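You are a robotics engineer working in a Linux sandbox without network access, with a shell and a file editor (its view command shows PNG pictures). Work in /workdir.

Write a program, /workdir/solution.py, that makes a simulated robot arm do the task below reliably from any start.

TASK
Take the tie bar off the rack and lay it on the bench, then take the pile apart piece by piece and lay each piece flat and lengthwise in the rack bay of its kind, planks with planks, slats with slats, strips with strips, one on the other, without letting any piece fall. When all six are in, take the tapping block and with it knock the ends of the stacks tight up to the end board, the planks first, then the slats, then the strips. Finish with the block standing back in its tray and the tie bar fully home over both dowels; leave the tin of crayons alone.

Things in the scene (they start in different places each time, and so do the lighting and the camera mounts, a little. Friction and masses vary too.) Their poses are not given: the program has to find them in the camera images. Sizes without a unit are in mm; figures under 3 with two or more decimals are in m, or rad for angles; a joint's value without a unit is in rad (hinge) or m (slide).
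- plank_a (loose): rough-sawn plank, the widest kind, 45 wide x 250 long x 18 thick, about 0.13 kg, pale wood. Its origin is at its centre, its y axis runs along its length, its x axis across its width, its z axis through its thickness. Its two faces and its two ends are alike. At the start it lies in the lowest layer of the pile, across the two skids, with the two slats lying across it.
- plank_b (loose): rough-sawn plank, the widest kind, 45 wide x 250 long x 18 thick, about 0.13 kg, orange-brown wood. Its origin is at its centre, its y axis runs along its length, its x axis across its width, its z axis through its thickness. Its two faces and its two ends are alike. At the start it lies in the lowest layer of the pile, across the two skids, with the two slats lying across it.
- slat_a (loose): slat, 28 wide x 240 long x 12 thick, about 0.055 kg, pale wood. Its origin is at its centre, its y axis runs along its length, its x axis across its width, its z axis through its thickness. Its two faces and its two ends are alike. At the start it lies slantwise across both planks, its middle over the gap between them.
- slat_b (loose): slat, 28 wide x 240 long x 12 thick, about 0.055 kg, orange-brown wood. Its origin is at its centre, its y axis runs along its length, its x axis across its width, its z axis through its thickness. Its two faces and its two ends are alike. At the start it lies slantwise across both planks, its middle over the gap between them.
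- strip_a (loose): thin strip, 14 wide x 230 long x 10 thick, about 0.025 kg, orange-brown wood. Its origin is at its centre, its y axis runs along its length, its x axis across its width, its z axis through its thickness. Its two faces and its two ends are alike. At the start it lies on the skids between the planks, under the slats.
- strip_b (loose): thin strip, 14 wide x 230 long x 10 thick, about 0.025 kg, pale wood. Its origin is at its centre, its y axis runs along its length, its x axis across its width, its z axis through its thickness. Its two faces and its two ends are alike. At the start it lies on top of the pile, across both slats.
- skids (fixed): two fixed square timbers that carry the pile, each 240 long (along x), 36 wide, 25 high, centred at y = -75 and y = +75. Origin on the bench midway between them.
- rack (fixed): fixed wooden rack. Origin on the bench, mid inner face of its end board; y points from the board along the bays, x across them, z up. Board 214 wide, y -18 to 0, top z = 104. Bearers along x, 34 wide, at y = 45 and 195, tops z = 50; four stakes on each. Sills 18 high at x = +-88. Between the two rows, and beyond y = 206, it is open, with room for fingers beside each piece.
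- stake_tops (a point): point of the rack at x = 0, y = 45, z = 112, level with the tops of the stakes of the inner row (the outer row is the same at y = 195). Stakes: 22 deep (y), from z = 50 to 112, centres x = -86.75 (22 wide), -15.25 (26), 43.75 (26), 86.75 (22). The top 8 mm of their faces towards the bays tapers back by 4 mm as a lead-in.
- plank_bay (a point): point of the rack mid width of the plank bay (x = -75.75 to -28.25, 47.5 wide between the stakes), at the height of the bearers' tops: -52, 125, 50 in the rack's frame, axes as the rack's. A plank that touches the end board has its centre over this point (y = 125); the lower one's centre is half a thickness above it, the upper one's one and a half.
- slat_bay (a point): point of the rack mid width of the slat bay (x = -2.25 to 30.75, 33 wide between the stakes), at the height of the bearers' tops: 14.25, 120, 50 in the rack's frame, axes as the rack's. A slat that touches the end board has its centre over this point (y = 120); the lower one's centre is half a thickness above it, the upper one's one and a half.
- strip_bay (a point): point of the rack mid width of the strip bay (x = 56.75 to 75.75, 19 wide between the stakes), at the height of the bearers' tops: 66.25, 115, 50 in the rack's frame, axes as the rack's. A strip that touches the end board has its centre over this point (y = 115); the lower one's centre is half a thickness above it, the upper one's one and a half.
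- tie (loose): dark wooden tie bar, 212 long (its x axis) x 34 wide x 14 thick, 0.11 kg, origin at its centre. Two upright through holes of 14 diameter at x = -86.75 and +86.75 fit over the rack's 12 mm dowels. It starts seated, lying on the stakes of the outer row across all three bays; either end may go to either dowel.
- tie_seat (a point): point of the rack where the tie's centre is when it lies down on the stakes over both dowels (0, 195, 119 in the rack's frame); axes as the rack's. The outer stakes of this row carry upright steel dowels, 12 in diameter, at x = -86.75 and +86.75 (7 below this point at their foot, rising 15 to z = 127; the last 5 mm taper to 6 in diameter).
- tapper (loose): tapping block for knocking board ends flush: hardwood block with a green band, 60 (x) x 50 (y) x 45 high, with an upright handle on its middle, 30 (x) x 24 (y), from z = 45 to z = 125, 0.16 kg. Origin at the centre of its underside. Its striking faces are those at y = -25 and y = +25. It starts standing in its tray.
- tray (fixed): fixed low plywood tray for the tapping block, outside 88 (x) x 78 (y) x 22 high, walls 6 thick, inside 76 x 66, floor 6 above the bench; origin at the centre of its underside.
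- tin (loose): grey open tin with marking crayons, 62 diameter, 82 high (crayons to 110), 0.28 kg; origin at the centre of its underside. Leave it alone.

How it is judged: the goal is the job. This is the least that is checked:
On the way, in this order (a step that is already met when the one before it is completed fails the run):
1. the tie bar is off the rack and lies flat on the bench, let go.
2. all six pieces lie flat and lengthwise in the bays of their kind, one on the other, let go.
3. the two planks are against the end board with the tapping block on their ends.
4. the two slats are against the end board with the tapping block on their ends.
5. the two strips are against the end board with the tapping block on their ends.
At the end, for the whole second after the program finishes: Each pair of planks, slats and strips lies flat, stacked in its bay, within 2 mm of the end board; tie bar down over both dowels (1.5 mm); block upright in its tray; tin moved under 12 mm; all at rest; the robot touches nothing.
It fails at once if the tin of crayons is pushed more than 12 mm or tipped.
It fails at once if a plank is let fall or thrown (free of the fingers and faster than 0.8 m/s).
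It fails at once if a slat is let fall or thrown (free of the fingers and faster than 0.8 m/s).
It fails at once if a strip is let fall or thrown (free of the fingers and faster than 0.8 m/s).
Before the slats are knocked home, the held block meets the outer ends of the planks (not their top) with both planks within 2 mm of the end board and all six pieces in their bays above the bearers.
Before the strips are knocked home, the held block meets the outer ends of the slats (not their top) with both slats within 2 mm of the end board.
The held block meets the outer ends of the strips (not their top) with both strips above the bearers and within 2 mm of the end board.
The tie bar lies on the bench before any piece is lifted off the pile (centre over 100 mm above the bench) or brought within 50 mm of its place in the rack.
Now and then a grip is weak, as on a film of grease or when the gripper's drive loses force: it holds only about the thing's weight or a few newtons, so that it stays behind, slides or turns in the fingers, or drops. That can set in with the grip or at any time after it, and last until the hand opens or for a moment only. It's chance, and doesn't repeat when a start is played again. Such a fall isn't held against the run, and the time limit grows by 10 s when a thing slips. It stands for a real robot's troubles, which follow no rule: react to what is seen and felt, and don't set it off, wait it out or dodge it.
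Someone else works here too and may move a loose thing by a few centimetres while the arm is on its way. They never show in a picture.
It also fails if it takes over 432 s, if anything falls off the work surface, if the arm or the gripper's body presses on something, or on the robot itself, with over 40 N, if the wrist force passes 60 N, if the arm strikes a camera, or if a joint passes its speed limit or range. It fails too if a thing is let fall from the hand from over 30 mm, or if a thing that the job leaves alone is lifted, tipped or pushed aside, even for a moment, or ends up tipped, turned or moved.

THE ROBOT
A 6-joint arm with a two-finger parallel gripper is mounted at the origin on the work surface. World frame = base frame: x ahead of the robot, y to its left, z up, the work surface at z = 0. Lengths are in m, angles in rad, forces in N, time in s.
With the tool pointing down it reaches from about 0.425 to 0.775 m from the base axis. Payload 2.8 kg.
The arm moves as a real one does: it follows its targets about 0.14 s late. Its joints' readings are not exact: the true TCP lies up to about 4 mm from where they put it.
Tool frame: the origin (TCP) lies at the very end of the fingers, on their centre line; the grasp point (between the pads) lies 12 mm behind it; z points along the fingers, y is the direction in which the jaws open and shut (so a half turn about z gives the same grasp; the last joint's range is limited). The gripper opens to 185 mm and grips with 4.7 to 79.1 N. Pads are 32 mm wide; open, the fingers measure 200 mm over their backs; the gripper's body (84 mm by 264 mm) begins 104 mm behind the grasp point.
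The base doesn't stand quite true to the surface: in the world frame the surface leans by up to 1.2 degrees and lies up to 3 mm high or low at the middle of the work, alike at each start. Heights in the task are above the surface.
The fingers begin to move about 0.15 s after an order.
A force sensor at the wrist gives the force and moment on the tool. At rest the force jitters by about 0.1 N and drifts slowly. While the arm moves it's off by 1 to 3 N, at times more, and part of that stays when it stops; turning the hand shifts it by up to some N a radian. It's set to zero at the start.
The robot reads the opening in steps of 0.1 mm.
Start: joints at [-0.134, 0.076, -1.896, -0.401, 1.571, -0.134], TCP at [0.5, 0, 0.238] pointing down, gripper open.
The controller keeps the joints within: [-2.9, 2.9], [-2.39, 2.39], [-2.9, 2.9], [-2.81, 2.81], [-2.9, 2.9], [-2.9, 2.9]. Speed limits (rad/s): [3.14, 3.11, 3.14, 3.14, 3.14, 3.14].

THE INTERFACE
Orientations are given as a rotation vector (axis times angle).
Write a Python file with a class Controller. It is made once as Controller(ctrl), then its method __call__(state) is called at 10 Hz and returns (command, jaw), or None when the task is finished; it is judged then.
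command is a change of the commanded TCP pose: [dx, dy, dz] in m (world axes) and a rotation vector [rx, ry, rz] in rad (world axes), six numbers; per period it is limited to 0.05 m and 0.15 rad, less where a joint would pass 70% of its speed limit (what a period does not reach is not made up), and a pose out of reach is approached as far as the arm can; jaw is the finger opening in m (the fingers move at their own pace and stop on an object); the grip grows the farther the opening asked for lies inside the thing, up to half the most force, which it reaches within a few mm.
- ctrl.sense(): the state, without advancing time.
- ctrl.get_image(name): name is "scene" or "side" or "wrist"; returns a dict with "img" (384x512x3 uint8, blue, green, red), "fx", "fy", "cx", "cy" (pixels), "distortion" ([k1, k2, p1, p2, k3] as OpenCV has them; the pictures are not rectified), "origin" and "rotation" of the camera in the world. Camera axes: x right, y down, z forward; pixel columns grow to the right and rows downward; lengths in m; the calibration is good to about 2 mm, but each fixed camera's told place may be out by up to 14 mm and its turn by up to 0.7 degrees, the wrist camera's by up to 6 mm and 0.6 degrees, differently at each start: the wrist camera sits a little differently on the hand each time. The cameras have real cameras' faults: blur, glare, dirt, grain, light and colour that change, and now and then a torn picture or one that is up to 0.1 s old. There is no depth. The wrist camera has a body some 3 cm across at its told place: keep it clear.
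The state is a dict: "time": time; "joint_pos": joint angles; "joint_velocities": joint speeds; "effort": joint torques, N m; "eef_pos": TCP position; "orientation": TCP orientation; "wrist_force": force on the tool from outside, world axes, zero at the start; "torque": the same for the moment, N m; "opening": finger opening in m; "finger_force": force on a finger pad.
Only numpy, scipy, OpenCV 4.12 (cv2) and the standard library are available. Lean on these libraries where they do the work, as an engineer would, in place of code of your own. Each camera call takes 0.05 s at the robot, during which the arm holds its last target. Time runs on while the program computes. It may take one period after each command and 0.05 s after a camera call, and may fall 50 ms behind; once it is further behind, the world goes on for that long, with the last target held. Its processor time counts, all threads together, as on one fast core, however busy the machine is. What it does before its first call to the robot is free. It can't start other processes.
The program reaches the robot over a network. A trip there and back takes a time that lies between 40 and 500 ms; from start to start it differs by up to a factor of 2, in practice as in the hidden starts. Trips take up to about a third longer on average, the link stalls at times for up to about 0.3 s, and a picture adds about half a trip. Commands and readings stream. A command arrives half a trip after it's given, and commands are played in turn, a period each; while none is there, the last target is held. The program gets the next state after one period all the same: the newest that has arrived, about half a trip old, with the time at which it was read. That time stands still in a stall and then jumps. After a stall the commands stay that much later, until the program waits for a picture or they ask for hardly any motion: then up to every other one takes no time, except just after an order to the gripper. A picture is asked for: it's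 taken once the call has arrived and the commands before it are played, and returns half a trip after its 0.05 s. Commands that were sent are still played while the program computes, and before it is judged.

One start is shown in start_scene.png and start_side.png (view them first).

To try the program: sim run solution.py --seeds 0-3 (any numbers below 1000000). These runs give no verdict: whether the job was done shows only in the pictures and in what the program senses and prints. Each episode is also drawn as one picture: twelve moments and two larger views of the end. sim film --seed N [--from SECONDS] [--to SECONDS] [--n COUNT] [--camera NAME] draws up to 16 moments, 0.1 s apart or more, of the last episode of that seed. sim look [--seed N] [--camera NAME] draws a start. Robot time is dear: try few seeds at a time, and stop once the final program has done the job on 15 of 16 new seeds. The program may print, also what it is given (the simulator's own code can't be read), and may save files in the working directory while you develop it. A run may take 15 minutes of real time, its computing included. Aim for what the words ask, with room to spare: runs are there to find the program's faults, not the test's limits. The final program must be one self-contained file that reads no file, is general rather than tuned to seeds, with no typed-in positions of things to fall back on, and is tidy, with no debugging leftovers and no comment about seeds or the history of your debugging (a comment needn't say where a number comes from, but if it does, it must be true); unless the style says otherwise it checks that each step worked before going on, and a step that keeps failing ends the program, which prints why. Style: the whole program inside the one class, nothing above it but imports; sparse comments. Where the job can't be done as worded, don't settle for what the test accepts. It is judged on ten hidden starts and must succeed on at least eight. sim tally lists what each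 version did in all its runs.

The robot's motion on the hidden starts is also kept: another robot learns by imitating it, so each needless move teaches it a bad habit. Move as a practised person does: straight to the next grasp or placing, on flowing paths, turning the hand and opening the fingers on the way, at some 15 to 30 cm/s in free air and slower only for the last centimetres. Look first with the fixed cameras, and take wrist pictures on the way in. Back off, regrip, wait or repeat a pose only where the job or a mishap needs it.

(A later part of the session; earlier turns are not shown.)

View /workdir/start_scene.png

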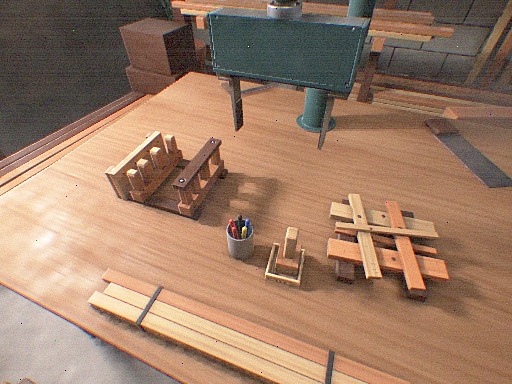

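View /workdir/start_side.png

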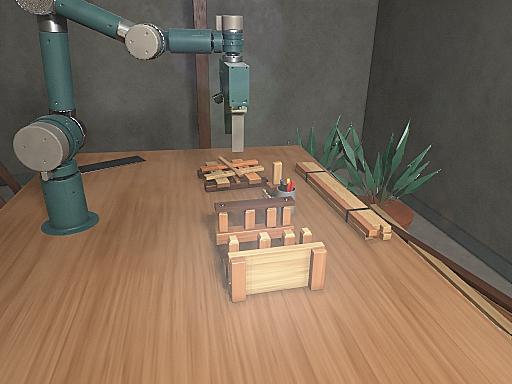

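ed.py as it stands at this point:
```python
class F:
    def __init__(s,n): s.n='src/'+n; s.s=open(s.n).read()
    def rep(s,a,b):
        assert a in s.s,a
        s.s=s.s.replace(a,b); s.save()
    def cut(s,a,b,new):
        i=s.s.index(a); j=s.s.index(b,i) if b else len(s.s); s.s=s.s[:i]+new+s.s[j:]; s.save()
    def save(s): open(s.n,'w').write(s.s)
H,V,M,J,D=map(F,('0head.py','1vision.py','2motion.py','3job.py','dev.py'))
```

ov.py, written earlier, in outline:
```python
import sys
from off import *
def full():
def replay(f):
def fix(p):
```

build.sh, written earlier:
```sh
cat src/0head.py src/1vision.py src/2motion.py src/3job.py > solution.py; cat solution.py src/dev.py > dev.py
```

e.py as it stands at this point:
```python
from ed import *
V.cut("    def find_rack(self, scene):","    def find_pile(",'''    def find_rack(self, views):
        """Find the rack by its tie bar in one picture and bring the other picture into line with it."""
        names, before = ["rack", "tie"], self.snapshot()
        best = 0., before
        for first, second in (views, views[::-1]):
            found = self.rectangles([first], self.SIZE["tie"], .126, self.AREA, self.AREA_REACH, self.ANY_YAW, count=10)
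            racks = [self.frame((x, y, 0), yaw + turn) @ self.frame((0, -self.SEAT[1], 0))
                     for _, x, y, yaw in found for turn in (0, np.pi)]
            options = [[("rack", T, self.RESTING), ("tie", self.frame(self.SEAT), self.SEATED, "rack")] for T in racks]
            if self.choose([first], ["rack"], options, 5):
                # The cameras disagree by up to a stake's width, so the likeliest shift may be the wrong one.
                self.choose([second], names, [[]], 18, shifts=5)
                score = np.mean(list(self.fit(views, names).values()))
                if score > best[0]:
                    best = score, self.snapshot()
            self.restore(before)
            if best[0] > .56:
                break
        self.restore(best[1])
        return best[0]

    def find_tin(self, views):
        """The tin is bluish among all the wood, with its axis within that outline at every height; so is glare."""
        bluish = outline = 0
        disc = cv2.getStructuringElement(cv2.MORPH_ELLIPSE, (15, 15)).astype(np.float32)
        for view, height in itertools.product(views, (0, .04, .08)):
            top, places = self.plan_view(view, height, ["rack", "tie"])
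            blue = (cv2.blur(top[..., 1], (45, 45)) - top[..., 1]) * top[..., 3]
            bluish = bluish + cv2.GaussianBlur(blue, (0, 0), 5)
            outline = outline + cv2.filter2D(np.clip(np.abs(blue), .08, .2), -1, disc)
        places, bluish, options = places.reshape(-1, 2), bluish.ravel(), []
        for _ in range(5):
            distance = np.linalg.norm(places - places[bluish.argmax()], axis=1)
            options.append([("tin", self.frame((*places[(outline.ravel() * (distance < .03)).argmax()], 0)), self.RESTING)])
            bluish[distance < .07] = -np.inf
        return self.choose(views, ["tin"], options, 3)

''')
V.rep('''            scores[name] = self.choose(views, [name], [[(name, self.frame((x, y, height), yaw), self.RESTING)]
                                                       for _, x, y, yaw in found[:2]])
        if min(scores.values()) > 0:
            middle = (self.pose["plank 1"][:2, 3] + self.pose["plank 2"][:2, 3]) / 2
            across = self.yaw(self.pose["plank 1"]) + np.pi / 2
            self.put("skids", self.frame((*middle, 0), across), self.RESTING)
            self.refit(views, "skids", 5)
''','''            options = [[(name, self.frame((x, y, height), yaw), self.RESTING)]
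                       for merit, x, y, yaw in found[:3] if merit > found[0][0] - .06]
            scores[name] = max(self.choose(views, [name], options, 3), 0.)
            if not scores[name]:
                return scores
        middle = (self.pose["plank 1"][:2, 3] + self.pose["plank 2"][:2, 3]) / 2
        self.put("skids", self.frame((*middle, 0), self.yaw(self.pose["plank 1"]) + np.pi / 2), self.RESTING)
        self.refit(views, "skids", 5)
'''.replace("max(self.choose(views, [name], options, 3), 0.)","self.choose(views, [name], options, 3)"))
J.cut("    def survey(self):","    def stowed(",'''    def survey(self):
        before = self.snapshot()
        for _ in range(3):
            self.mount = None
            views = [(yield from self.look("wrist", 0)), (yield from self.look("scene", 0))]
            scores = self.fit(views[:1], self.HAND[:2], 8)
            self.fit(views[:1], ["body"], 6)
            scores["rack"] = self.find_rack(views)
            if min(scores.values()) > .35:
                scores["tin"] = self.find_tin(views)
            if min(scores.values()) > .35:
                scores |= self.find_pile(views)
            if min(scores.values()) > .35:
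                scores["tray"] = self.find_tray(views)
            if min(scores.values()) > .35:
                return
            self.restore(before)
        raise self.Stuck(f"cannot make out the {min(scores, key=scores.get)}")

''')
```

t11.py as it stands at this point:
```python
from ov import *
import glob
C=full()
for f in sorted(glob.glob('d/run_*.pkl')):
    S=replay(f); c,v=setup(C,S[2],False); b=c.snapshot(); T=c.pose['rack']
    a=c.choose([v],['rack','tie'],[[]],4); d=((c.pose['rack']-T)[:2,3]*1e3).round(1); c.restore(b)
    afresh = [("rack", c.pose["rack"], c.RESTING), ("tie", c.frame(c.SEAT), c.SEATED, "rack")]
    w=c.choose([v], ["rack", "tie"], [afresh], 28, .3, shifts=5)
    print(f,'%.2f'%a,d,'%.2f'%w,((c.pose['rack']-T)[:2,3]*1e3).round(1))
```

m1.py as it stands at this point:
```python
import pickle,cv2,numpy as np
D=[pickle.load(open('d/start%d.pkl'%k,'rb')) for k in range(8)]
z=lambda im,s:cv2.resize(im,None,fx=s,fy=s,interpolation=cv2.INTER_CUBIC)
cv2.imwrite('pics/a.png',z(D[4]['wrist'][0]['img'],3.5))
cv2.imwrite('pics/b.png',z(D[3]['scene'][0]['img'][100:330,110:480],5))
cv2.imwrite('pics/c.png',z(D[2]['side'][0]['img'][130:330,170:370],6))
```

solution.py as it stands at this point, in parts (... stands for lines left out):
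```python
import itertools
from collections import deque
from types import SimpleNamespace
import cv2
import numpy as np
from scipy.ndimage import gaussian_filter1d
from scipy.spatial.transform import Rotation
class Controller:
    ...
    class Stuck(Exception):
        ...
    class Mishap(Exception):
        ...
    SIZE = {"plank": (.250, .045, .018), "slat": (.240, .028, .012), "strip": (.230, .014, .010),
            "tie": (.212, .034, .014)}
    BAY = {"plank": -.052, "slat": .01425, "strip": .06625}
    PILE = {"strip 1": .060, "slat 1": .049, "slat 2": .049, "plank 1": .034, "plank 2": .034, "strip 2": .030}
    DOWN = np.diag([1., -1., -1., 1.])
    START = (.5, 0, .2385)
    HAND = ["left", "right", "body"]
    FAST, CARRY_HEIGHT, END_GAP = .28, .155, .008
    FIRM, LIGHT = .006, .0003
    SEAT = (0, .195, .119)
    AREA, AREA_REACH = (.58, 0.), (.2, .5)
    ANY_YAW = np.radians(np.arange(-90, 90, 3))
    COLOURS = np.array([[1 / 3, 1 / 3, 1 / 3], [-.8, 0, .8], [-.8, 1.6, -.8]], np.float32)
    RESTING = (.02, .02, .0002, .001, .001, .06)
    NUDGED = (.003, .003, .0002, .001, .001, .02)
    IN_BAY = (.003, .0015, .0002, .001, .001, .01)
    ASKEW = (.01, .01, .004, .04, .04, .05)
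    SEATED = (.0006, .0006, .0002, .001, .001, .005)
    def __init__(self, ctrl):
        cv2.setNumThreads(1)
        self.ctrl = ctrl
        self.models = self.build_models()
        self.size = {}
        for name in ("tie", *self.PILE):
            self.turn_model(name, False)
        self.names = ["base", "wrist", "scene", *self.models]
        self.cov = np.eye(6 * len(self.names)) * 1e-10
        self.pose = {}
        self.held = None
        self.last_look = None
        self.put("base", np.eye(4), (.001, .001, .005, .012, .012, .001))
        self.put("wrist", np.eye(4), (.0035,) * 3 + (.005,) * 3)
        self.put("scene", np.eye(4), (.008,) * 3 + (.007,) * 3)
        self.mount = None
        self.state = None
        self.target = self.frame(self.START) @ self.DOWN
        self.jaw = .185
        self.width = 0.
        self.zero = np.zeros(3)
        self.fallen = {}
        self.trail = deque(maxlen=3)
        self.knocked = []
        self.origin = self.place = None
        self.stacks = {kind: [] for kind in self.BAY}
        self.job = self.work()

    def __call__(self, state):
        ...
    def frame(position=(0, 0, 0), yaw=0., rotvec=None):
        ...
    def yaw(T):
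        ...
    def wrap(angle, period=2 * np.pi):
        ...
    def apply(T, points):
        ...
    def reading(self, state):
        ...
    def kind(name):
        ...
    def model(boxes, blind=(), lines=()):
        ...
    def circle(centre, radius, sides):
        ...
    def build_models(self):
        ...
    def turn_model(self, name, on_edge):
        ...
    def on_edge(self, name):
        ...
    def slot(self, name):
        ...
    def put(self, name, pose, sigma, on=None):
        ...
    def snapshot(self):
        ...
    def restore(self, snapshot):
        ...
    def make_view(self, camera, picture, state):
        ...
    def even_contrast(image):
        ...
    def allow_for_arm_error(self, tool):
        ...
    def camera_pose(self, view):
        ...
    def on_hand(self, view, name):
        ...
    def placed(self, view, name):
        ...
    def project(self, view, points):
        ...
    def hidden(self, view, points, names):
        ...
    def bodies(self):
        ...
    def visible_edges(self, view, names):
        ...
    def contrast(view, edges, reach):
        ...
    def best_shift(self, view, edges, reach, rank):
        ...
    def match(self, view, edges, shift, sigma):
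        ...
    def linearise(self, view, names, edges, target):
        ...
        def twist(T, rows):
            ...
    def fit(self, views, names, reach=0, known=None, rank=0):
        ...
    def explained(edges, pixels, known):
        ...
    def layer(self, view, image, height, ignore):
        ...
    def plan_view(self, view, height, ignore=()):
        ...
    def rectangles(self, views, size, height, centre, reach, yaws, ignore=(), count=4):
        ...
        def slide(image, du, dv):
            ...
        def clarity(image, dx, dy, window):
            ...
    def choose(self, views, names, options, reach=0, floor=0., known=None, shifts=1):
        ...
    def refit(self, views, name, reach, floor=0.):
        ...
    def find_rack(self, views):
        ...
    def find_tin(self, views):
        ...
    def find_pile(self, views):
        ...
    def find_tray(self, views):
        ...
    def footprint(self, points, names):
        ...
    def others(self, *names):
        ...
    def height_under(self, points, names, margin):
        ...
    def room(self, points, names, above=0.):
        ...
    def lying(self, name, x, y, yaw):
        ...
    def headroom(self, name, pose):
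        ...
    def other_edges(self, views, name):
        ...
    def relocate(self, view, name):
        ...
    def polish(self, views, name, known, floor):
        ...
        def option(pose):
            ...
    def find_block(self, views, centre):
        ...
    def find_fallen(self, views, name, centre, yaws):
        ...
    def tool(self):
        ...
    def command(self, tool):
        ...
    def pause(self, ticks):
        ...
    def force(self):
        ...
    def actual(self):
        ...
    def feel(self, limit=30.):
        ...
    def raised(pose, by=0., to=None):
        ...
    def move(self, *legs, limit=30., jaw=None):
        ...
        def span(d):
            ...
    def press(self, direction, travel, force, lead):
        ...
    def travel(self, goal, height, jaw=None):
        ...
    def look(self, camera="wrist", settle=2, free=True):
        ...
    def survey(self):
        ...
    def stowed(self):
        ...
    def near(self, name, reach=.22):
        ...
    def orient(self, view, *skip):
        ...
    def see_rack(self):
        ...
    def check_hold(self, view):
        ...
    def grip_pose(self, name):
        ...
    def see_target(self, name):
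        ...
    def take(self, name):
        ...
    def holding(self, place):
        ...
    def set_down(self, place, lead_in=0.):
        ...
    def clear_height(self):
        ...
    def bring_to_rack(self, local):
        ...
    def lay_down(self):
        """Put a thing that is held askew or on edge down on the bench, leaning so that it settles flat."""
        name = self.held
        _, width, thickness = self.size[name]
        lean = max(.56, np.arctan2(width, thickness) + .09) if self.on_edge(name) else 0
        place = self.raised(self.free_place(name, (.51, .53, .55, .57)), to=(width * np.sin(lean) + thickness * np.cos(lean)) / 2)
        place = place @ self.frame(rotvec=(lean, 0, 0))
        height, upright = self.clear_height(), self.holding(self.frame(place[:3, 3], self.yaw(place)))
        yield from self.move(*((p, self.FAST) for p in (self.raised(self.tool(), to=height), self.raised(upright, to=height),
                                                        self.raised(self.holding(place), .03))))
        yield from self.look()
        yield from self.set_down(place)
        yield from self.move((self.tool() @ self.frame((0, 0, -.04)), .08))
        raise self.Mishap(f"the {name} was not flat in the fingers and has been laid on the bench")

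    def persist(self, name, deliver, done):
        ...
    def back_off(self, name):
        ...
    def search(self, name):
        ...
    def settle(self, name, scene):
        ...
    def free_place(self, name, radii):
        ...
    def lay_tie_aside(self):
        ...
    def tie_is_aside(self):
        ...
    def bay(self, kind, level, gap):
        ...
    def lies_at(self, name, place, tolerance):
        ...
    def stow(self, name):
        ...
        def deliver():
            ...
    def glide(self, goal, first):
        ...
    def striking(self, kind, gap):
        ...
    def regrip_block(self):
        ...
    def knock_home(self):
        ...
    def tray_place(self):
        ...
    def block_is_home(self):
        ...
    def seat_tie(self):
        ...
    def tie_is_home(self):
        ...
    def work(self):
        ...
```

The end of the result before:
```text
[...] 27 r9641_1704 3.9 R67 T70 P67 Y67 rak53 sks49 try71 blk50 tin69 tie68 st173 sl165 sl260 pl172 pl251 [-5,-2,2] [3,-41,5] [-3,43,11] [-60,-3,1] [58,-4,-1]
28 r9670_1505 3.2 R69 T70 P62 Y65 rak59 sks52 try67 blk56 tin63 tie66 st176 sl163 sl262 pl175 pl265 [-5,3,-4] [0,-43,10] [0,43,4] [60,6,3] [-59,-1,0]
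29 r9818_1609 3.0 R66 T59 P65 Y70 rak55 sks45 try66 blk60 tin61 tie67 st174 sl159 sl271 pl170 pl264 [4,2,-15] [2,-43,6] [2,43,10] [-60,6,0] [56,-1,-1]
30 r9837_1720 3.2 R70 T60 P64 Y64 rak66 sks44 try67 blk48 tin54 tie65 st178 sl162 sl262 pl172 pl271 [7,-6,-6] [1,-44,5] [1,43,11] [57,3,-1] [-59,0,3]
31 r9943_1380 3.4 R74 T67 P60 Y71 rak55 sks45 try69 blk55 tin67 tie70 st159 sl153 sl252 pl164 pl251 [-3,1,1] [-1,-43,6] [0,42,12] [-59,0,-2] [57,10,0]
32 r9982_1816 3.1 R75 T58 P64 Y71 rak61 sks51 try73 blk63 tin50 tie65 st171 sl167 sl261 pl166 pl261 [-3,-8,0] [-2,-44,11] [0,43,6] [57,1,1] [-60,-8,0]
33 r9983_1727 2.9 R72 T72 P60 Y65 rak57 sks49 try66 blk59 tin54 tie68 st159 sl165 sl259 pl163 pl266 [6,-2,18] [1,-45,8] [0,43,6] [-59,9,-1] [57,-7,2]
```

```bash
cd /workdir && cat > e.py <<'E'
from ed import *
V.rep('''                self.choose([second], names, [[]], 18, shifts=5)
                score = np.mean(list(self.fit(views, names).values()))
                if score > best[0]:
                    best = score, self.snapshot()
''','''                self.choose([second], ["rack", "tie"], [[]], 18, shifts=5)
                found = self.snapshot()
                score = self.fit(views, ["rack"])["rack"]
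                if score > best[0]:
                    best = score, found
''')
V.rep('''names, before = ["rack", "tie"], self.snapshot()''','''before = self.snapshot()''')
V.rep("if best[0] > .56:","if best[0] > .96:")
V.rep('''                if score > best[0]:
                    best = score, found''','''                self.line+='(%d %s %s)'%(score*100,(self.pose['rack'][:2,3]*1e3).round(),(self.pose['base'][2,[0,1,3]]*1e3).round())
                if score > best[0]:
                    best = score, found''')
E
python3 e.py; sh build.sh;  OMP_NUM_THREADS=1 python3 t13.py | cut -c1-190
```

```text
0 10010_1599 4.2 (71 [ 522. -403.] [ 8. 19. -5.])(71 [ 521. -402.] [ 9. 18. -5.])R71 T69 P62 Y67 rak69 sks56 try72 blk53 tin56 tie64 st168 sl162 sl256 pl168 pl268 [-8,-8,-12] [2,41,10] [3,-4
1 10021_1659 3.5 (58 [ 499. -381.] [ 3.  4. -5.])(66 [ 523. -419.] [ 2. 20. -0.])R66 T60 P64 Y66 rak65 sks59 try73 blk59 tin64 tie69 st163 sl165 sl260 pl177 pl258 [-6,4,-1] [-5,-43,7] [-3,43
2 10023_1923 4.0 (60 [ 538. -425.] [-1.  3. -5.])(65 [ 536. -425.] [ 2. 25. -1.])R65 T60 P63 Y67 rak59 sks57 try72 blk55 tin57 tie65 st169 sl159 sl260 pl167 pl264 [5,-7,5] [-4,-42,8] [-1,43,
3 10030_1715 4.1 (54 [ 502. -411.] [5. 6. 1.])(58 [ 521. -418.] [ 2. 21. -0.])R58 T60 P59 Y64 rak58 sks63 try67 blk41 tin58 tie66 st163 sl161 sl255 pl165 pl267 [-5,-3,7] [-3,-46,12] [-4,42,1
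4 10046_1378 3.7 (45 [ 517. -451.] [-12. -10.  -2.])(61 [ 518. -416.] [ 6. 18. -3.])R61 T60 P55 Y70 rak59 sks51 try72 blk59 tin56 tie70 st178 sl157 sl254 pl169 pl271 [1,-6,-3] [-5,-43,12] [-
5 10129_1701 3.4 (73 [ 514. -419.] [ 8. 21. -6.])(73 [ 514. -418.] [ 7. 26. -4.])R73 T66 P62 Y68 rak63 sks57 try69 blk58 tin52 tie72 st175 sl164 sl255 pl166 pl258 [-5,4,14] [2,43,7] [-2,-43,
6 9714_1515 4.8 (59 [ 532. -417.] [ 5. 24. -2.])(58 [ 531. -417.] [ 5. 24. -2.])R59 T56 P62 Y65 rak61 sks51 try69 blk56 tin62 tie59 st174 sl162 sl262 pl172 pl257 [7,2,-3] [2,-42,9] [0,44,9] 
7 9749_1789 4.6 (69 [ 515. -427.] [ 9. 22. -5.])(69 [ 515. -427.] [ 8. 22. -4.])R69 T55 P66 Y65 rak60 sks58 try74 blk57 tin26 tie60 st173 sl160 sl264 pl167 pl261 [3,5,13] [-4,44,9] [3,-45,12
8 9777_1607 5.2 (70 [ 515. -404.] [ 5. 24. -2.])(70 [ 515. -403.] [ 5. 24. -2.])R70 T60 P61 Y68 rak66 sks62 try76 blk58 tin56 tie71 st172 sl165 sl261 pl173 pl261 [1,5,12] [0,-42,14] [-3,43,1
9 9777_1867 4.1 (70 [ 509. -402.] [ 6. 24. -4.])(70 [ 508. -402.] [ 6. 23. -4.])R70 T56 P59 Y69 rak70 sks62 try78 blk69 tin53 tie70 st162 sl160 sl252 pl176 pl254 [5,-1,-8] [0,43,7] [0,-41,9]
10 9783_1744 4.5 (61 [ 516. -404.] [ 6. 22. -3.])(61 [ 516. -404.] [ 4. 19. -3.])R61 T63 P61 Y61 rak68 sks64 try73 blk51 tin58 tie67 st175 sl161 sl262 pl171 pl268 [8,-1,13] [0,-44,11] [3,41,
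11 9788_1795 4.0 (60 [ 540. -419.] [ 3. 21. -2.])(60 [ 540. -419.] [ 2. 19. -2.])R60 T66 P66 Y65 rak62 sks67 try70 blk56 tin52 tie69 st162 sl169 sl257 pl170 pl274 [5,-6,-10] [0,-44,7] [2,44,
12 9797_1728 3.9 (54 [ 531. -402.] [ 2. 10. -2.])(57 [ 530. -405.] [ 3. 16. -3.])R57 T61 P60 Y66 rak64 sks60 try74 blk69 tin62 tie66 st174 sl159 sl257 pl178 pl261 [1,6,-15] [-4,-44,10] [0,44
13 9810_1750 4.1 (57 [ 535. -407.] [ 6. 19. -4.])(57 [ 535. -407.] [ 6. 22. -3.])R57 T62 P57 Y62 rak66 sks48 try68 blk51 tin64 tie66 st168 sl160 sl258 pl170 pl264 [6,-8,10] [-3,-45,6] [-4,42
14 9820_1794 4.3 (71 [ 546. -410.] [ 5. 17. -4.])(71 [ 546. -410.] [ 5. 15. -4.])R71 T64 P63 Y63 rak60 sks56 try66 blk55 tin54 tie61 st172 sl163 sl263 pl170 pl270 [-5,-8,-14] [-1,-44,5] [0,4
15 9835_1596 4.1 (65 [ 542. -408.] [ 6. 18. -8.])(65 [ 542. -408.] [ 5. 19. -6.])R65 T63 P61 Y59 rak69 sks55 try74 blk47 tin70 tie63 st180 sl168 sl262 pl177 pl255 [4,2,-4] [-4,44,8] [2,-43,1
16 9869_1788 4.0 (49 [ 510. -410.] [ 5. 19. -6.])(49 [ 510. -410.] [ 3. 18. -4.])R49 T58 P58 Y60 rak66 sks50 try75 blk68 tin62 tie71 st178 sl164 sl260 pl175 pl269 [-5,3,-7] [1,-44,13] [-4,42
17 9876_1718 4.4 (59 [ 540. -426.] [7. 9. 2.])(69 [ 542. -421.] [ 5. 19. -5.])R69 T67 P63 Y63 rak59 sks58 try75 blk64 tin56 tie65 st164 sl167 sl263 pl172 pl274 [5,-6,-14] [1,-42,8] [0,44,5] 
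18 9892_1494 3.7 (35 [ 401. -285.] [22.  5. -3.])(68 [ 522. -419.] [ 7. 16. -4.])R68 T59 P65 Y66 rak67 sks65 try70 blk50 tin55 tie66 st178 sl165 sl266 pl172 pl259 [3,2,-14] [1,-44,11] [2,43,
19 9912_1753 4.3 (64 [ 518. -420.] [ 5. 18. -3.])(64 [ 518. -420.] [ 5. 18. -3.])R64 T62 P61 Y60 rak58 sks56 try75 blk68 tin54 tie56 st164 sl164 sl262 pl172 pl263 [-1,-6,3] [2,-41,9] [4,42,1
20 9927_1520 4.4 (70 [ 540. -417.] [ 7. 16. -5.])(70 [ 539. -416.] [ 4. 16. -3.])R70 T57 P57 Y69 rak65 sks65 try75 blk57 tin51 tie61 st174 sl163 sl261 pl175 pl273 [1,2,-3] [0,44,8] [-1,-42,9
21 9957_1696 4.2 (68 [ 547. -416.] [ 6. 26. -3.])(66 [ 547. -415.] [ 2. 13. -4.])R68 T59 P58 Y69 rak64 sks56 try73 blk60 tin54 tie64 st167 sl162 sl256 pl164 pl254 [5,-1,-12] [3,-44,14] [0,42
22 9977_1804 3.9 (43 [840.  75.] [-4.  0.  3.])(59 [ 510. -407.] [  2. -21. -10.])R59 T59 P40 Y54 rak45 sks38 try45 blk56 tin67 tie48 st161 sl141 sl221 pl163 pl232 [16,80,-15] [-1,42,14] [10
23 9983_1540 4.2 (64 [ 507. -426.] [ 7. 14. -4.])(63 [ 506. -426.] [ 6. 18. -2.])R64 T68 P60 Y67 rak59 sks52 try80 blk64 tin57 tie61 st175 sl165 sl262 pl171 pl270 [-1,-4,-6] [-4,-42,7] [1,44
24 r10064_1603 4.7 (68 [ 547. -413.] [ 2. 17. -4.])(67 [ 547. -413.] [ 2. 18. -3.])R68 T62 P62 Y54 rak69 sks51 try38 blk57 tin61 tie69 st171 sl161 sl260 pl172 pl269 [2,-4,1] [-3,42,8] [1,-43
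25 r10102_1641 4.3 (54 [ 515. -406.] [ 6. 19. -4.])(64 [ 541. -405.] [ 1. 18. -4.])R64 T71 P65 Y66 rak59 sks48 try72 blk56 tin49 tie69 st172 sl162 sl259 pl173 pl259 [-1,-4,13] [-4,44,9] [3,-
26 r9606_1624 3.9 (50 [ 517. -427.] [6. 9. 5.])(57 [ 544. -419.] [-3. 16. -0.])R57 T67 P63 Y64 rak41 sks50 try62 blk46 tin68 tie60 st158 sl157 sl253 pl172 pl253 [-4,6,-12] [4,-42,9] [-3,43,1
27 r9641_1704 4.0 (17 [539. 449.] [-16.  40.  -5.])(61 [ 519. -418.] [ 1. 17. -4.])R61 T70 P66 Y66 rak53 sks50 try71 blk51 tin72 tie68 st173 sl165 sl260 pl172 pl251 [-5,-2,2] [3,-41,5] [-3,4
28 r9670_1505 3.8 (65 [ 533. -404.] [ 5. 19. -5.])(65 [ 533. -404.] [ 4. 20. -5.])R65 T67 P62 Y65 rak59 sks52 try67 blk55 tin64 tie68 st176 sl163 sl261 pl175 pl265 [-5,3,-3] [0,-43,10] [0,43
29 r9818_1609 3.8 (63 [ 529. -403.] [-1. 21.  1.])(63 [ 529. -402.] [ 0. 19. -2.])R63 T59 P66 Y70 rak55 sks45 try66 blk60 tin61 tie65 st174 sl159 sl271 pl170 pl264 [4,3,-15] [1,-42,6] [2,43,
30 r9837_1720 4.4 (69 [ 511. -421.] [ 6. 19. -5.])(69 [ 511. -421.] [ 6. 21. -3.])R69 T65 P64 Y65 rak66 sks44 try67 blk48 tin51 tie63 st178 sl162 sl263 pl172 pl271 [7,-5,-6] [1,-44,5] [1,43,
31 r9943_1380 4.4 (69 [ 532. -419.] [ 6. 14. -4.])(69 [ 531. -418.] [ 6. 14. -4.])R69 T69 P61 Y71 rak55 sks42 try69 blk55 tin63 tie69 st159 sl153 sl253 pl165 pl252 [-3,1,1] [-1,-44,6] [1,42,
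32 r9982_1816 4.1 (71 [ 521. -402.] [ 6. 24. -4.])(72 [ 521. -402.] [ 6. 25. -4.])R72 T56 P64 Y71 rak61 sks51 try74 blk63 tin50 tie69 st171 sl167 sl261 pl166 pl261 [-3,-8,0] [-3,-45,11] [-1,
33 r9983_1727 4.4 (68 [ 529. -418.] [ 7. 21. -5.])(69 [ 529. -418.] [ 8. 18. -7.])R69 T67 P61 Y65 rak57 sks49 try67 blk59 tin57 tie70 st159 sl165 sl259 pl166 pl266 [6,-1,18] [1,-45,8] [0,43,
```

```bash
cd /workdir && python3 - <<'E'
from ov import *
import glob
for f in sorted(glob.glob('d/run_*.pkl')):
    S=replay(f); A=np.array([p['snap'][0]['base'][2,[0,1,3]] for p in S[6:]])*1e3
    print(f,np.median(A,0).round(1),A.std(0).round(1))
E
```

```text
d/run_10064_1603.pkl [ 5.9 16.3 -7.4] [0.4 0.3 0.4]
d/run_10102_1641.pkl [-0.6 17.1 -3.7] [0.6 0.5 0.3]
d/run_9606_1624.pkl [-4.2 15.5 -4. ] [1.2 0.7 0.5]
d/run_9641_1704.pkl [ 5.6 15.9 -8.3] [1.  1.  0.8]
d/run_9670_1505.pkl [ 4.3 17.1 -7.1] [0.7 0.5 0.4]
d/run_9818_1609.pkl [-1.2 16.5 -3.8] [1.4 1.5 1.2]
d/run_9837_1720.pkl [ 6.1 16.6 -7.5] [2.3 1.8 1.2]
d/run_9943_1380.pkl [ 9.  15.  -8.5] [2.8 2.9 2.1]
d/run_9982_1816.pkl [ 3.9 17.8 -6.1] [0.5 0.3 0.4]
d/run_9983_1727.pkl [ 6.7 16.1 -7.7] [0.5 1.  0.3]
```

```bash
cd /workdir && cat > e.py <<'E'
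from ed import *
H.rep('''        self.put("base", np.eye(4), (.001, .001, .005, .012, .012, .001))
''','''        # The bench's lean as measured with the wrist camera is only a first guess for the filter.
        self.put("base", self.frame((0, 0, -.006), rotvec=(.0165, -.004, 0)), (.001, .001, .004, .007, .007, .001))
''')
V.rep("for first, second in (views, views[::-1]):","for first, second in (views[::-1], views):")
E
python3 e.py; sh build.sh;  OMP_NUM_THREADS=1 python3 t13.py | cut -c1-160
```

```text
0 10010_1599 4.2 (71 [ 522. -403.] [10. 20. -6.])(71 [ 522. -403.] [ 9. 20. -5.])R71 T68 P61 Y66 rak69 sks56 try73 blk53 tin56 tie61 st168 sl162 sl256 pl167 pl2
1 10021_1659 4.1 (66 [ 522. -419.] [ 4. 20. -2.])(58 [ 515. -389.] [ 8. 14. -7.])R66 T70 P64 Y67 rak64 sks58 try74 blk59 tin48 tie68 st162 sl164 sl259 pl177 pl2
2 10023_1923 4.8 (65 [ 536. -425.] [ 5. 23. -3.])(65 [ 536. -425.] [ 4. 22. -4.])R65 T59 P63 Y67 rak59 sks57 try72 blk55 tin57 tie58 st169 sl160 sl260 pl167 pl2
3 10030_1715 4.4 (59 [ 521. -419.] [ 9. 25. -4.])(59 [ 521. -419.] [ 6. 21. -5.])R59 T59 P51 Y64 rak65 sks55 try67 blk47 tin55 tie57 st158 sl158 sl251 pl164 pl2
4 10046_1378 4.2 (61 [ 518. -416.] [ 7. 19. -4.])(61 [ 519. -416.] [ 7. 19. -5.])R61 T60 P55 Y70 rak59 sks51 try72 blk59 tin56 tie72 st178 sl157 sl254 pl169 pl2
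5 10129_1701 4.2 (73 [ 514. -418.] [ 9. 25. -5.])(73 [ 514. -418.] [ 8. 24. -6.])R73 T65 P62 Y69 rak64 sks57 try68 blk58 tin52 tie72 st175 sl155 sl263 pl166 pl2
6 9714_1515 4.0 (59 [ 531. -417.] [ 7. 24. -3.])(59 [ 531. -417.] [ 7. 23. -4.])R59 T59 P62 Y66 rak61 sks51 try69 blk56 tin61 tie59 st174 sl162 sl262 pl172 pl25
7 9749_1789 3.9 (69 [ 515. -427.] [ 9. 22. -5.])(69 [ 515. -427.] [10. 21. -6.])R69 T58 P66 Y66 rak60 sks58 try74 blk56 tin35 tie60 st174 sl161 sl263 pl167 pl26
8 9777_1607 5.0 (70 [ 515. -403.] [ 7. 23. -4.])(70 [ 515. -404.] [ 7. 24. -4.])R70 T60 P61 Y68 rak66 sks62 try76 blk58 tin56 tie70 st172 sl165 sl261 pl172 pl26
9 9777_1867 4.2 (70 [ 508. -402.] [ 7. 23. -5.])(70 [ 509. -402.] [ 7. 24. -5.])R70 T54 P58 Y69 rak70 sks61 try78 blk69 tin56 tie70 st162 sl159 sl252 pl176 pl25
10 9783_1744 3.8 (61 [ 516. -404.] [ 8. 22. -4.])(61 [ 516. -404.] [ 8. 22. -5.])R61 T61 P61 Y60 rak67 sks65 try58 blk58 tin59 tie70 st175 sl160 sl262 pl171 pl2
11 9788_1795 4.0 (60 [ 540. -419.] [ 5. 20. -3.])(60 [ 540. -420.] [ 5. 21. -3.])R60 T66 P66 Y65 rak62 sks67 try70 blk56 tin52 tie68 st161 sl169 sl256 pl170 pl2
12 9797_1728 5.2 (57 [ 530. -405.] [ 5. 18. -4.])(58 [ 530. -404.] [ 5. 17. -5.])R58 T65 P57 Y66 rak64 sks59 try74 blk69 tin56 tie63 st175 sl159 sl257 pl178 pl2
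13 9810_1750 3.9 (57 [ 535. -407.] [ 7. 22. -4.])(57 [ 535. -407.] [ 7. 19. -6.])R57 T62 P57 Y62 rak66 sks48 try68 blk52 tin64 tie66 st168 sl160 sl258 pl171 pl2
14 9820_1794 4.3 (71 [ 546. -410.] [ 6. 17. -5.])(71 [ 546. -410.] [ 7. 18. -5.])R71 T60 P63 Y64 rak61 sks55 try68 blk54 tin55 tie61 st173 sl163 sl263 pl170 pl2
15 9835_1596 4.1 (65 [ 542. -408.] [ 6. 19. -7.])(65 [ 542. -408.] [ 7. 19. -8.])R65 T63 P61 Y59 rak69 sks55 try74 blk46 tin70 tie63 st180 sl168 sl262 pl177 pl2
16 9869_1788 4.2 (49 [ 510. -410.] [ 7. 20. -6.])(49 [ 510. -410.] [ 6. 20. -7.])R49 T59 P59 Y61 rak66 sks52 try75 blk68 tin62 tie71 st178 sl164 sl260 pl175 pl2
17 9876_1718 4.4 (69 [ 542. -421.] [ 7. 20. -6.])(69 [ 543. -421.] [ 7. 20. -6.])R69 T61 P61 Y64 rak59 sks59 try75 blk62 tin56 tie65 st165 sl166 sl263 pl171 pl2
18 9892_1494 3.4 (69 [ 522. -419.] [ 9. 17. -5.])(69 [ 522. -419.] [ 7. 16. -5.])R69 T61 P65 Y66 rak68 sks66 try71 blk50 tin56 tie61 st177 sl165 sl266 pl172 pl2
19 9912_1753 3.8 (64 [ 518. -420.] [ 7. 18. -4.])(64 [ 518. -420.] [ 6. 18. -5.])R64 T61 P61 Y60 rak58 sks56 try75 blk68 tin50 tie54 st164 sl164 sl263 pl170 pl2
20 9927_1520 4.0 (70 [ 540. -416.] [ 6. 18. -5.])(70 [ 540. -416.] [ 8. 19. -5.])R70 T58 P59 Y70 rak64 sks67 try75 blk58 tin57 tie64 st174 sl163 sl262 pl174 pl2
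21 9957_1696 4.4 (68 [ 546. -416.] [ 7. 24. -4.])(68 [ 547. -416.] [ 8. 24. -5.])R68 T57 P58 Y69 rak64 sks55 try74 blk60 tin56 tie65 st167 sl162 sl256 pl164 pl2
22 9977_1804 3.9 (69 [ 510. -410.] [10. 18. -7.])(54 [ 482. -405.] [  9.  19. -11.])R69 T65 P68 Y67 rak60 sks67 try76 blk55 tin64 tie56 st171 sl160 sl270 pl175 
23 9983_1540 4.3 (63 [ 506. -427.] [ 9. 20. -3.])(64 [ 507. -427.] [ 8. 16. -5.])R64 T71 P61 Y67 rak59 sks52 try80 blk63 tin55 tie58 st175 sl165 sl261 pl170 pl2
24 r10064_1603 4.0 (67 [ 547. -413.] [ 4. 19. -5.])(68 [ 547. -413.] [ 4. 18. -5.])R68 T63 P62 Y56 rak69 sks51 try68 blk57 tin64 tie69 st171 sl161 sl260 pl172 p
25 r10102_1641 4.0 (65 [ 541. -405.] [ 4. 19. -5.])(65 [ 540. -406.] [ 7. 21. -6.])R65 T71 P63 Y67 rak59 sks47 try71 blk58 tin52 tie72 st172 sl160 sl262 pl172 p
26 r9606_1624 4.3 (57 [ 544. -419.] [ 2. 18. -3.])(51 [ 519. -416.] [  0.  15. -10.])R57 T59 P63 Y63 rak41 sks52 try62 blk46 tin68 tie63 st158 sl158 sl255 pl172
27 r9641_1704 3.9 (61 [ 519. -418.] [ 2. 18. -5.])(61 [ 519. -418.] [ 2. 16. -6.])R61 T70 P66 Y66 rak53 sks50 try72 blk51 tin68 tie68 st173 sl165 sl260 pl172 pl
28 r9670_1505 3.4 (65 [ 533. -404.] [ 6. 20. -6.])(65 [ 533. -404.] [ 6. 20. -6.])R65 T66 P61 Y65 rak59 sks52 try67 blk55 tin64 tie68 st176 sl162 sl264 pl175 pl
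29 r9818_1609 3.4 (63 [ 529. -403.] [ 3. 20. -4.])(63 [ 529. -403.] [ 2. 19. -3.])R63 T60 P66 Y69 rak55 sks46 try65 blk60 tin58 tie66 st174 sl158 sl271 pl171 pl
30 r9837_1720 3.7 (69 [ 511. -421.] [ 7. 21. -5.])(69 [ 511. -421.] [ 7. 19. -6.])R69 T60 P64 Y64 rak66 sks44 try67 blk48 tin55 tie65 st178 sl162 sl263 pl172 pl
31 r9943_1380 4.1 (69 [ 531. -419.] [ 8. 16. -5.])(69 [ 532. -419.] [ 9. 16. -6.])R69 T69 P59 Y71 rak55 sks43 try68 blk56 tin68 tie66 st159 sl155 sl253 pl166 pl
32 r9982_1816 4.3 (72 [ 521. -402.] [ 7. 24. -5.])(71 [ 521. -402.] [ 8. 23. -6.])R72 T59 P64 Y72 rak61 sks52 try73 blk63 tin50 tie69 st171 sl167 sl261 pl166 pl
33 r9983_1727 4.2 (68 [ 529. -418.] [ 8. 19. -7.])(68 [ 529. -418.] [ 8. 19. -7.])R68 T65 P65 Y65 rak57 sks48 try67 blk60 tin57 tie69 st159 sl166 sl259 pl166 pl
```

```bash
cd /workdir && cat > e.py <<'E'
from ed import *
V.cut("                self.line+=","                if score > best[0]:","")
V.rep("if best[0] > .96:","if best[0] > .56:")
V.rep("for first, second in (views[::-1], views):","for first, second in (views[::-1], views):")
E
python3 e.py; sh build.sh; cat > t14.py <<'E'
from ov import *
import glob,copy
from multiprocessing import Pool
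C=full()
class F:
    def __init__(s,P,st): s.P=P; s.st=st
    def get_image(s,n): return s.P[n]
    def sense(s): return s.st
def sv(P,st):
    c=C(F(P,st)); list(c.survey()); return c
def one(f):
    P,st=pickle.load(open(f,'rb')); out=f; c0=sv(P,st)
    for k in range(3):
        r=np.random.default_rng(k+len(f)+int(f[-7:-4])); Q=copy.deepcopy(P)
        for n,p in Q.items():
            g=r.uniform(.6,1); p['img']=np.clip(p['img']*g+(1-g)*r.uniform(0,150)+r.normal(0,r.uniform(0,7),p['img'].shape),0,255).astype(np.uint8)
        Q['scene']['origin']=np.array(Q['scene']['origin'])+r.normal(0,.003,3)
        try: c=sv(Q,st)
        except Exception as e: out+=' FAIL '+repr(e); continue
        e={n:min(np.linalg.norm(c.pose[n][:2,3]-c0.pose[m][:2,3])+(n!='tin')*.1*abs(c.wrap(c.yaw(c.pose[n])-c.yaw(c0.pose[m]),np.pi)) for m in c0.others() if c.kind(m)==c.kind(n)) for n in c.others()}
        out+=' |'+' '.join('%s %d'%(n,v*1e3) for n,v in e.items() if v>.006)
    return out
for l in Pool(4).map(one,sorted(glob.glob('s/*.pkl'))):
    if not l.endswith('pkl | | |'): print(l)
E
time OMP_NUM_THREADS=1 python3 t14.py
```

```text
s/9714_1515.pkl |tray 8 | |
s/9835_1596.pkl |block 8 | |
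s/9892_1494.pkl |tray 12 | |
s/r9670_1505.pkl | |tray 6 |

real	1m54.582s
user	7m2.796s
sys	0m3.543s
```

```bash
cd /workdir && time sim run dev.py --seeds 10-13 2>&1 | cut -c1-600
```

```text
seed 10: ran (120.48 s, 4.58 s of it while the program computed)
  peaks (forces smoothed over 0.04 s; joint_speed as a share of its limit): {'wrist_N': 18.41, 'joint_speed': 0.52}
  printed:
    log d/run_10047_1581.pkl
     119.0 end  | tiee 0.9 F16/7 ff10 | str1 -0.1 F17/7 ff9 | sla1 -0.2 F7/8 ff10 | sla2 -0.5 F9/1 ff10 | pla1 -0.5 F4/18 ff11 | pla2 -0.5 F20/6 ff11 | str2 -0.6 F15/7 ff9 | blok -1.1 F9/9 ff40 | blok -0.6 F11/10 ff40 | blok -0.5 F10/8 ff40 | blok 0.4 F10/4 ff11 | tiee 0.2 F8/8 ff11
seed 11: ran (116.44 s, 4.91 s of it while the program computed)
  peaks (forces smoothed over 0.04 s; joint_speed as a share of its limit): {'wrist_N': 22.61, 'joint_speed': 0.52}
  printed:
    log d/run_9747_1551.pkl
     115.0 end  | tiee 0.7 F14/6 ff10 | str1 0.4 F10/6 ff9 | sla1 0.2 F8/7 ff10 | sla2 0.1 F7/7 ff10 | pla1 -0.2 F8/11 ff11 | pla2 -0.4 F13/8 ff11 | str2 0.7 F12/4 ff9 | blok -0.9 F7/10 ff40 | blok -0.7 F11/8 ff40 | blok -0.5 F11/7 ff40 | blok 0.4 F9/7 ff11 | tiee 0.5 F9/12 ff10
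seed 12: ran (123.5 s, 7.69 s of it while the program computed)
  peaks (forces smoothed over 0.04 s; joint_speed as a share of its limit): {'wrist_N': 14.51, 'joint_speed': 0.52}
  printed:
    log d/run_10048_1742.pkl
      23.0 hold strip 1 True [-1.2 -0.  -0.6] [ 0.  -3.7 -0.1]
      55.6 see strip 2 0.74 moved [ 7.4 -0.   0. ] -0.1
     122.0 end  | tiee 0.4 F15/10 ff11 | str1 0.7 F11/5 ff10 | sla1 0.5 F8/6 ff10 | sla2 1.1 F8/8 ff10 | pla1 0.8 F11/6 ff11 | pla2 0.2 F10/8 ff11 | str2 0.6 F8/4 ff9 | blok -0.2 F7/11 ff28 | blok -0.0 F11/8 ff28 | blok 0.5 F10/8 ff28 | blok -0.4 F8/6 ff8 | tiee 0.3 F8/13 ff10
seed 13: ran (125.32 s, 5.59 s of it while the program computed)
  peaks (forces smoothed over 0.04 s; joint_speed as a share of its limit): {'wrist_N': 15.25, 'joint_speed': 0.52}
  printed:
    log d/run_9627_1759.pkl
      51.5 see strip 2 0.76 moved [11.4  0.5  0. ] 0.6
    54.0 s: the plank 1 slipped out of the fingers
     123.8 end  | tiee 0.6 F14/7 ff10 | str1 0.2 F13/7 ff9 | sla1 0.4 F6/5 ff10 | sla2 0.3 F7/7 ff10 | pla1 0.5 F7/7 ff11 | pla2 0.1 F14/9 ff11 | str2 -0.3 F12/7 ff9 | blok -0.3 F7/10 ff40 | blok 0.0 F11/8 ff40 | blok 0.2 F9/8 ff40 | blok 0.7 F8/3 ff11 | tiee -0.2 F7/14 ff10
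seed 10 drawn, picture: /workdir/pics/film_60_10.png
seed 11 drawn, picture: /workdir/pics/film_60_11.png
seed 12 drawn, picture: /workdir/pics/film_60_12.png
seed 13 drawn, picture: /workdir/pics/film_60_13.png
4 run

real	2m11.724s
user	0m0.053s
sys	0m0.015s
```

```bash
cd /workdir && cat > ends.py <<'E'
import cv2,sys,numpy as np
ims=[]
for f in sys.argv[1:]:
    a=cv2.imread(f); w=cv2.resize(a[675:1010,0:600],None,fx=1.3,fy=1.3,interpolation=cv2.INTER_CUBIC); s=cv2.resize(a[450:675,900:1200][30:200,30:250],(563,w.shape[0]),interpolation=cv2.INTER_CUBIC)
    im=np.hstack([w,s[:,:440]]); cv2.putText(im,f[-12:-4],(300,25),0,.8,(255,255,255),2); ims.append(im)
if len(ims)%2: ims.append(0*ims[0])
cv2.imwrite('pics/a.png',np.vstack([np.hstack(ims[i:i+2]) for i in range(0,len(ims),2)]))
E
python3 ends.py pics/film_60_1[0-3].png
```

View /workdir/pics/a.png

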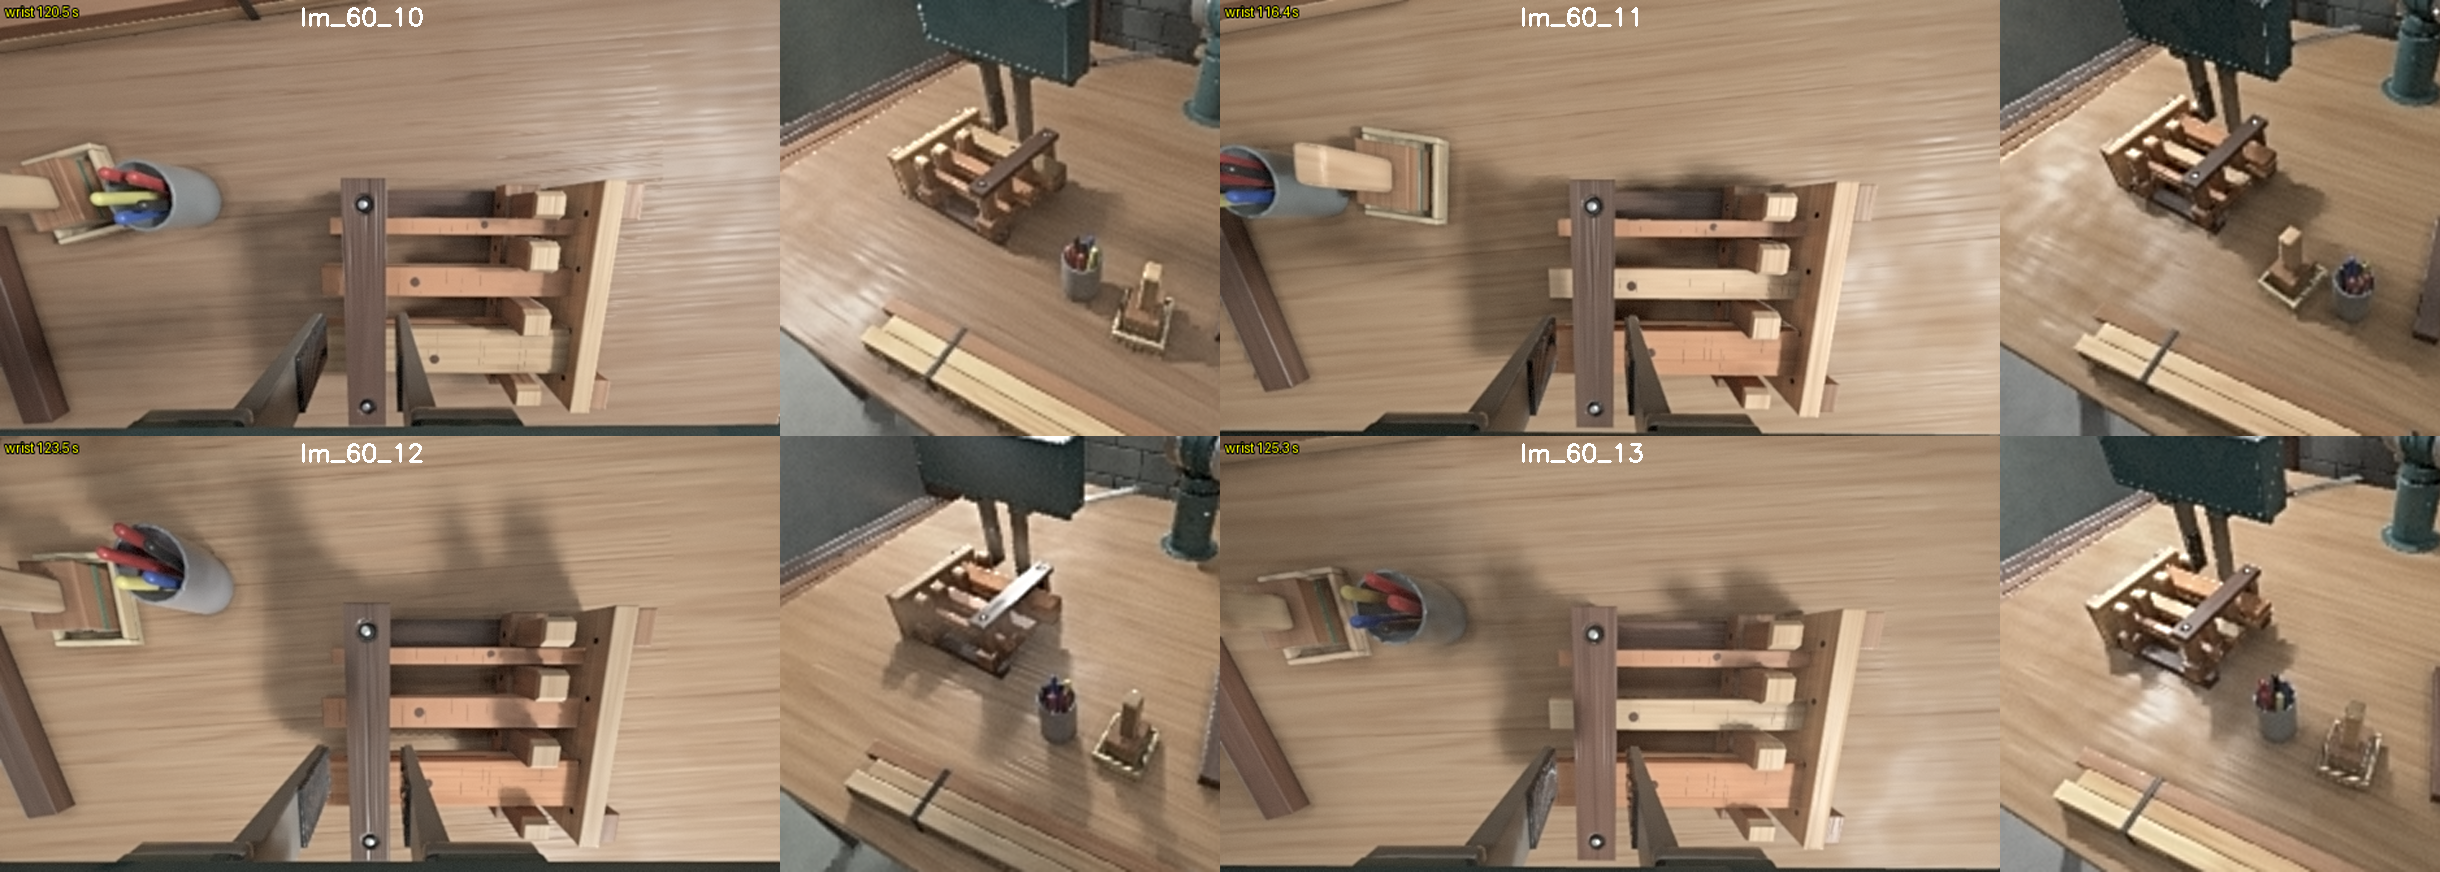

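```bash
cd /workdir && sh build.sh; sed "s/^DROPS = {}/DROPS = {1:('strip 1',-.1,-.05)}/; s/if self.on_edge(name) else 0$/if self.on_edge(name) else .71*(name=='strip 2')/" dev.py > inj.py; cat >> inj.py <<'E'

_Inj=Controller
class Controller(_Inj):
    todo={'slat 1','strip 2'}
    def bring_to_rack(s,local):
        if s.held in s.todo:
            s.todo=s.todo-{s.held}; yield from s.lay_down()
        yield from super().bring_to_rack(local)
    def knock_home(s): raise s.Stuck('test over')
E
grep -n "\.71\*" inj.py; sim run inj.py --seeds 9 | cut -c1-500
```

```text
990:        lean = max(.56, np.arctan2(width, thickness) + .09) if self.on_edge(name) else .71*(name=='strip 2')
seed 9: stopped at 106.17 s: the arm or the gripper's body pressed on something with over 40 N (106.17 s, 5.95 s of it while the program computed)
  peaks (forces smoothed over 0.04 s; joint_speed as a share of its limit): {'wrist_N': 16.61, 'joint_speed': 0.7}
  printed:
    log d/run_9606_1624.pkl
      18.6 INJECT strip 1 [ 0.582 -0.056  0.16 ]
    19.6 s: the strip 1 slipped out of the fingers
      22.6 found strip 1  0.84 [585. -85.   4.] [-88.1   0.1   0.3] from [585. -94.] cpu 2.1
    46.8 s: the slat 1 was not flat in the fingers and has been laid on the bench
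      75.5 see strip 2 0.76 moved [-11.4  -0.1   0. ] 0.2
seed 9 drawn, picture: /workdir/pics/film_61_9.png
1 run
```

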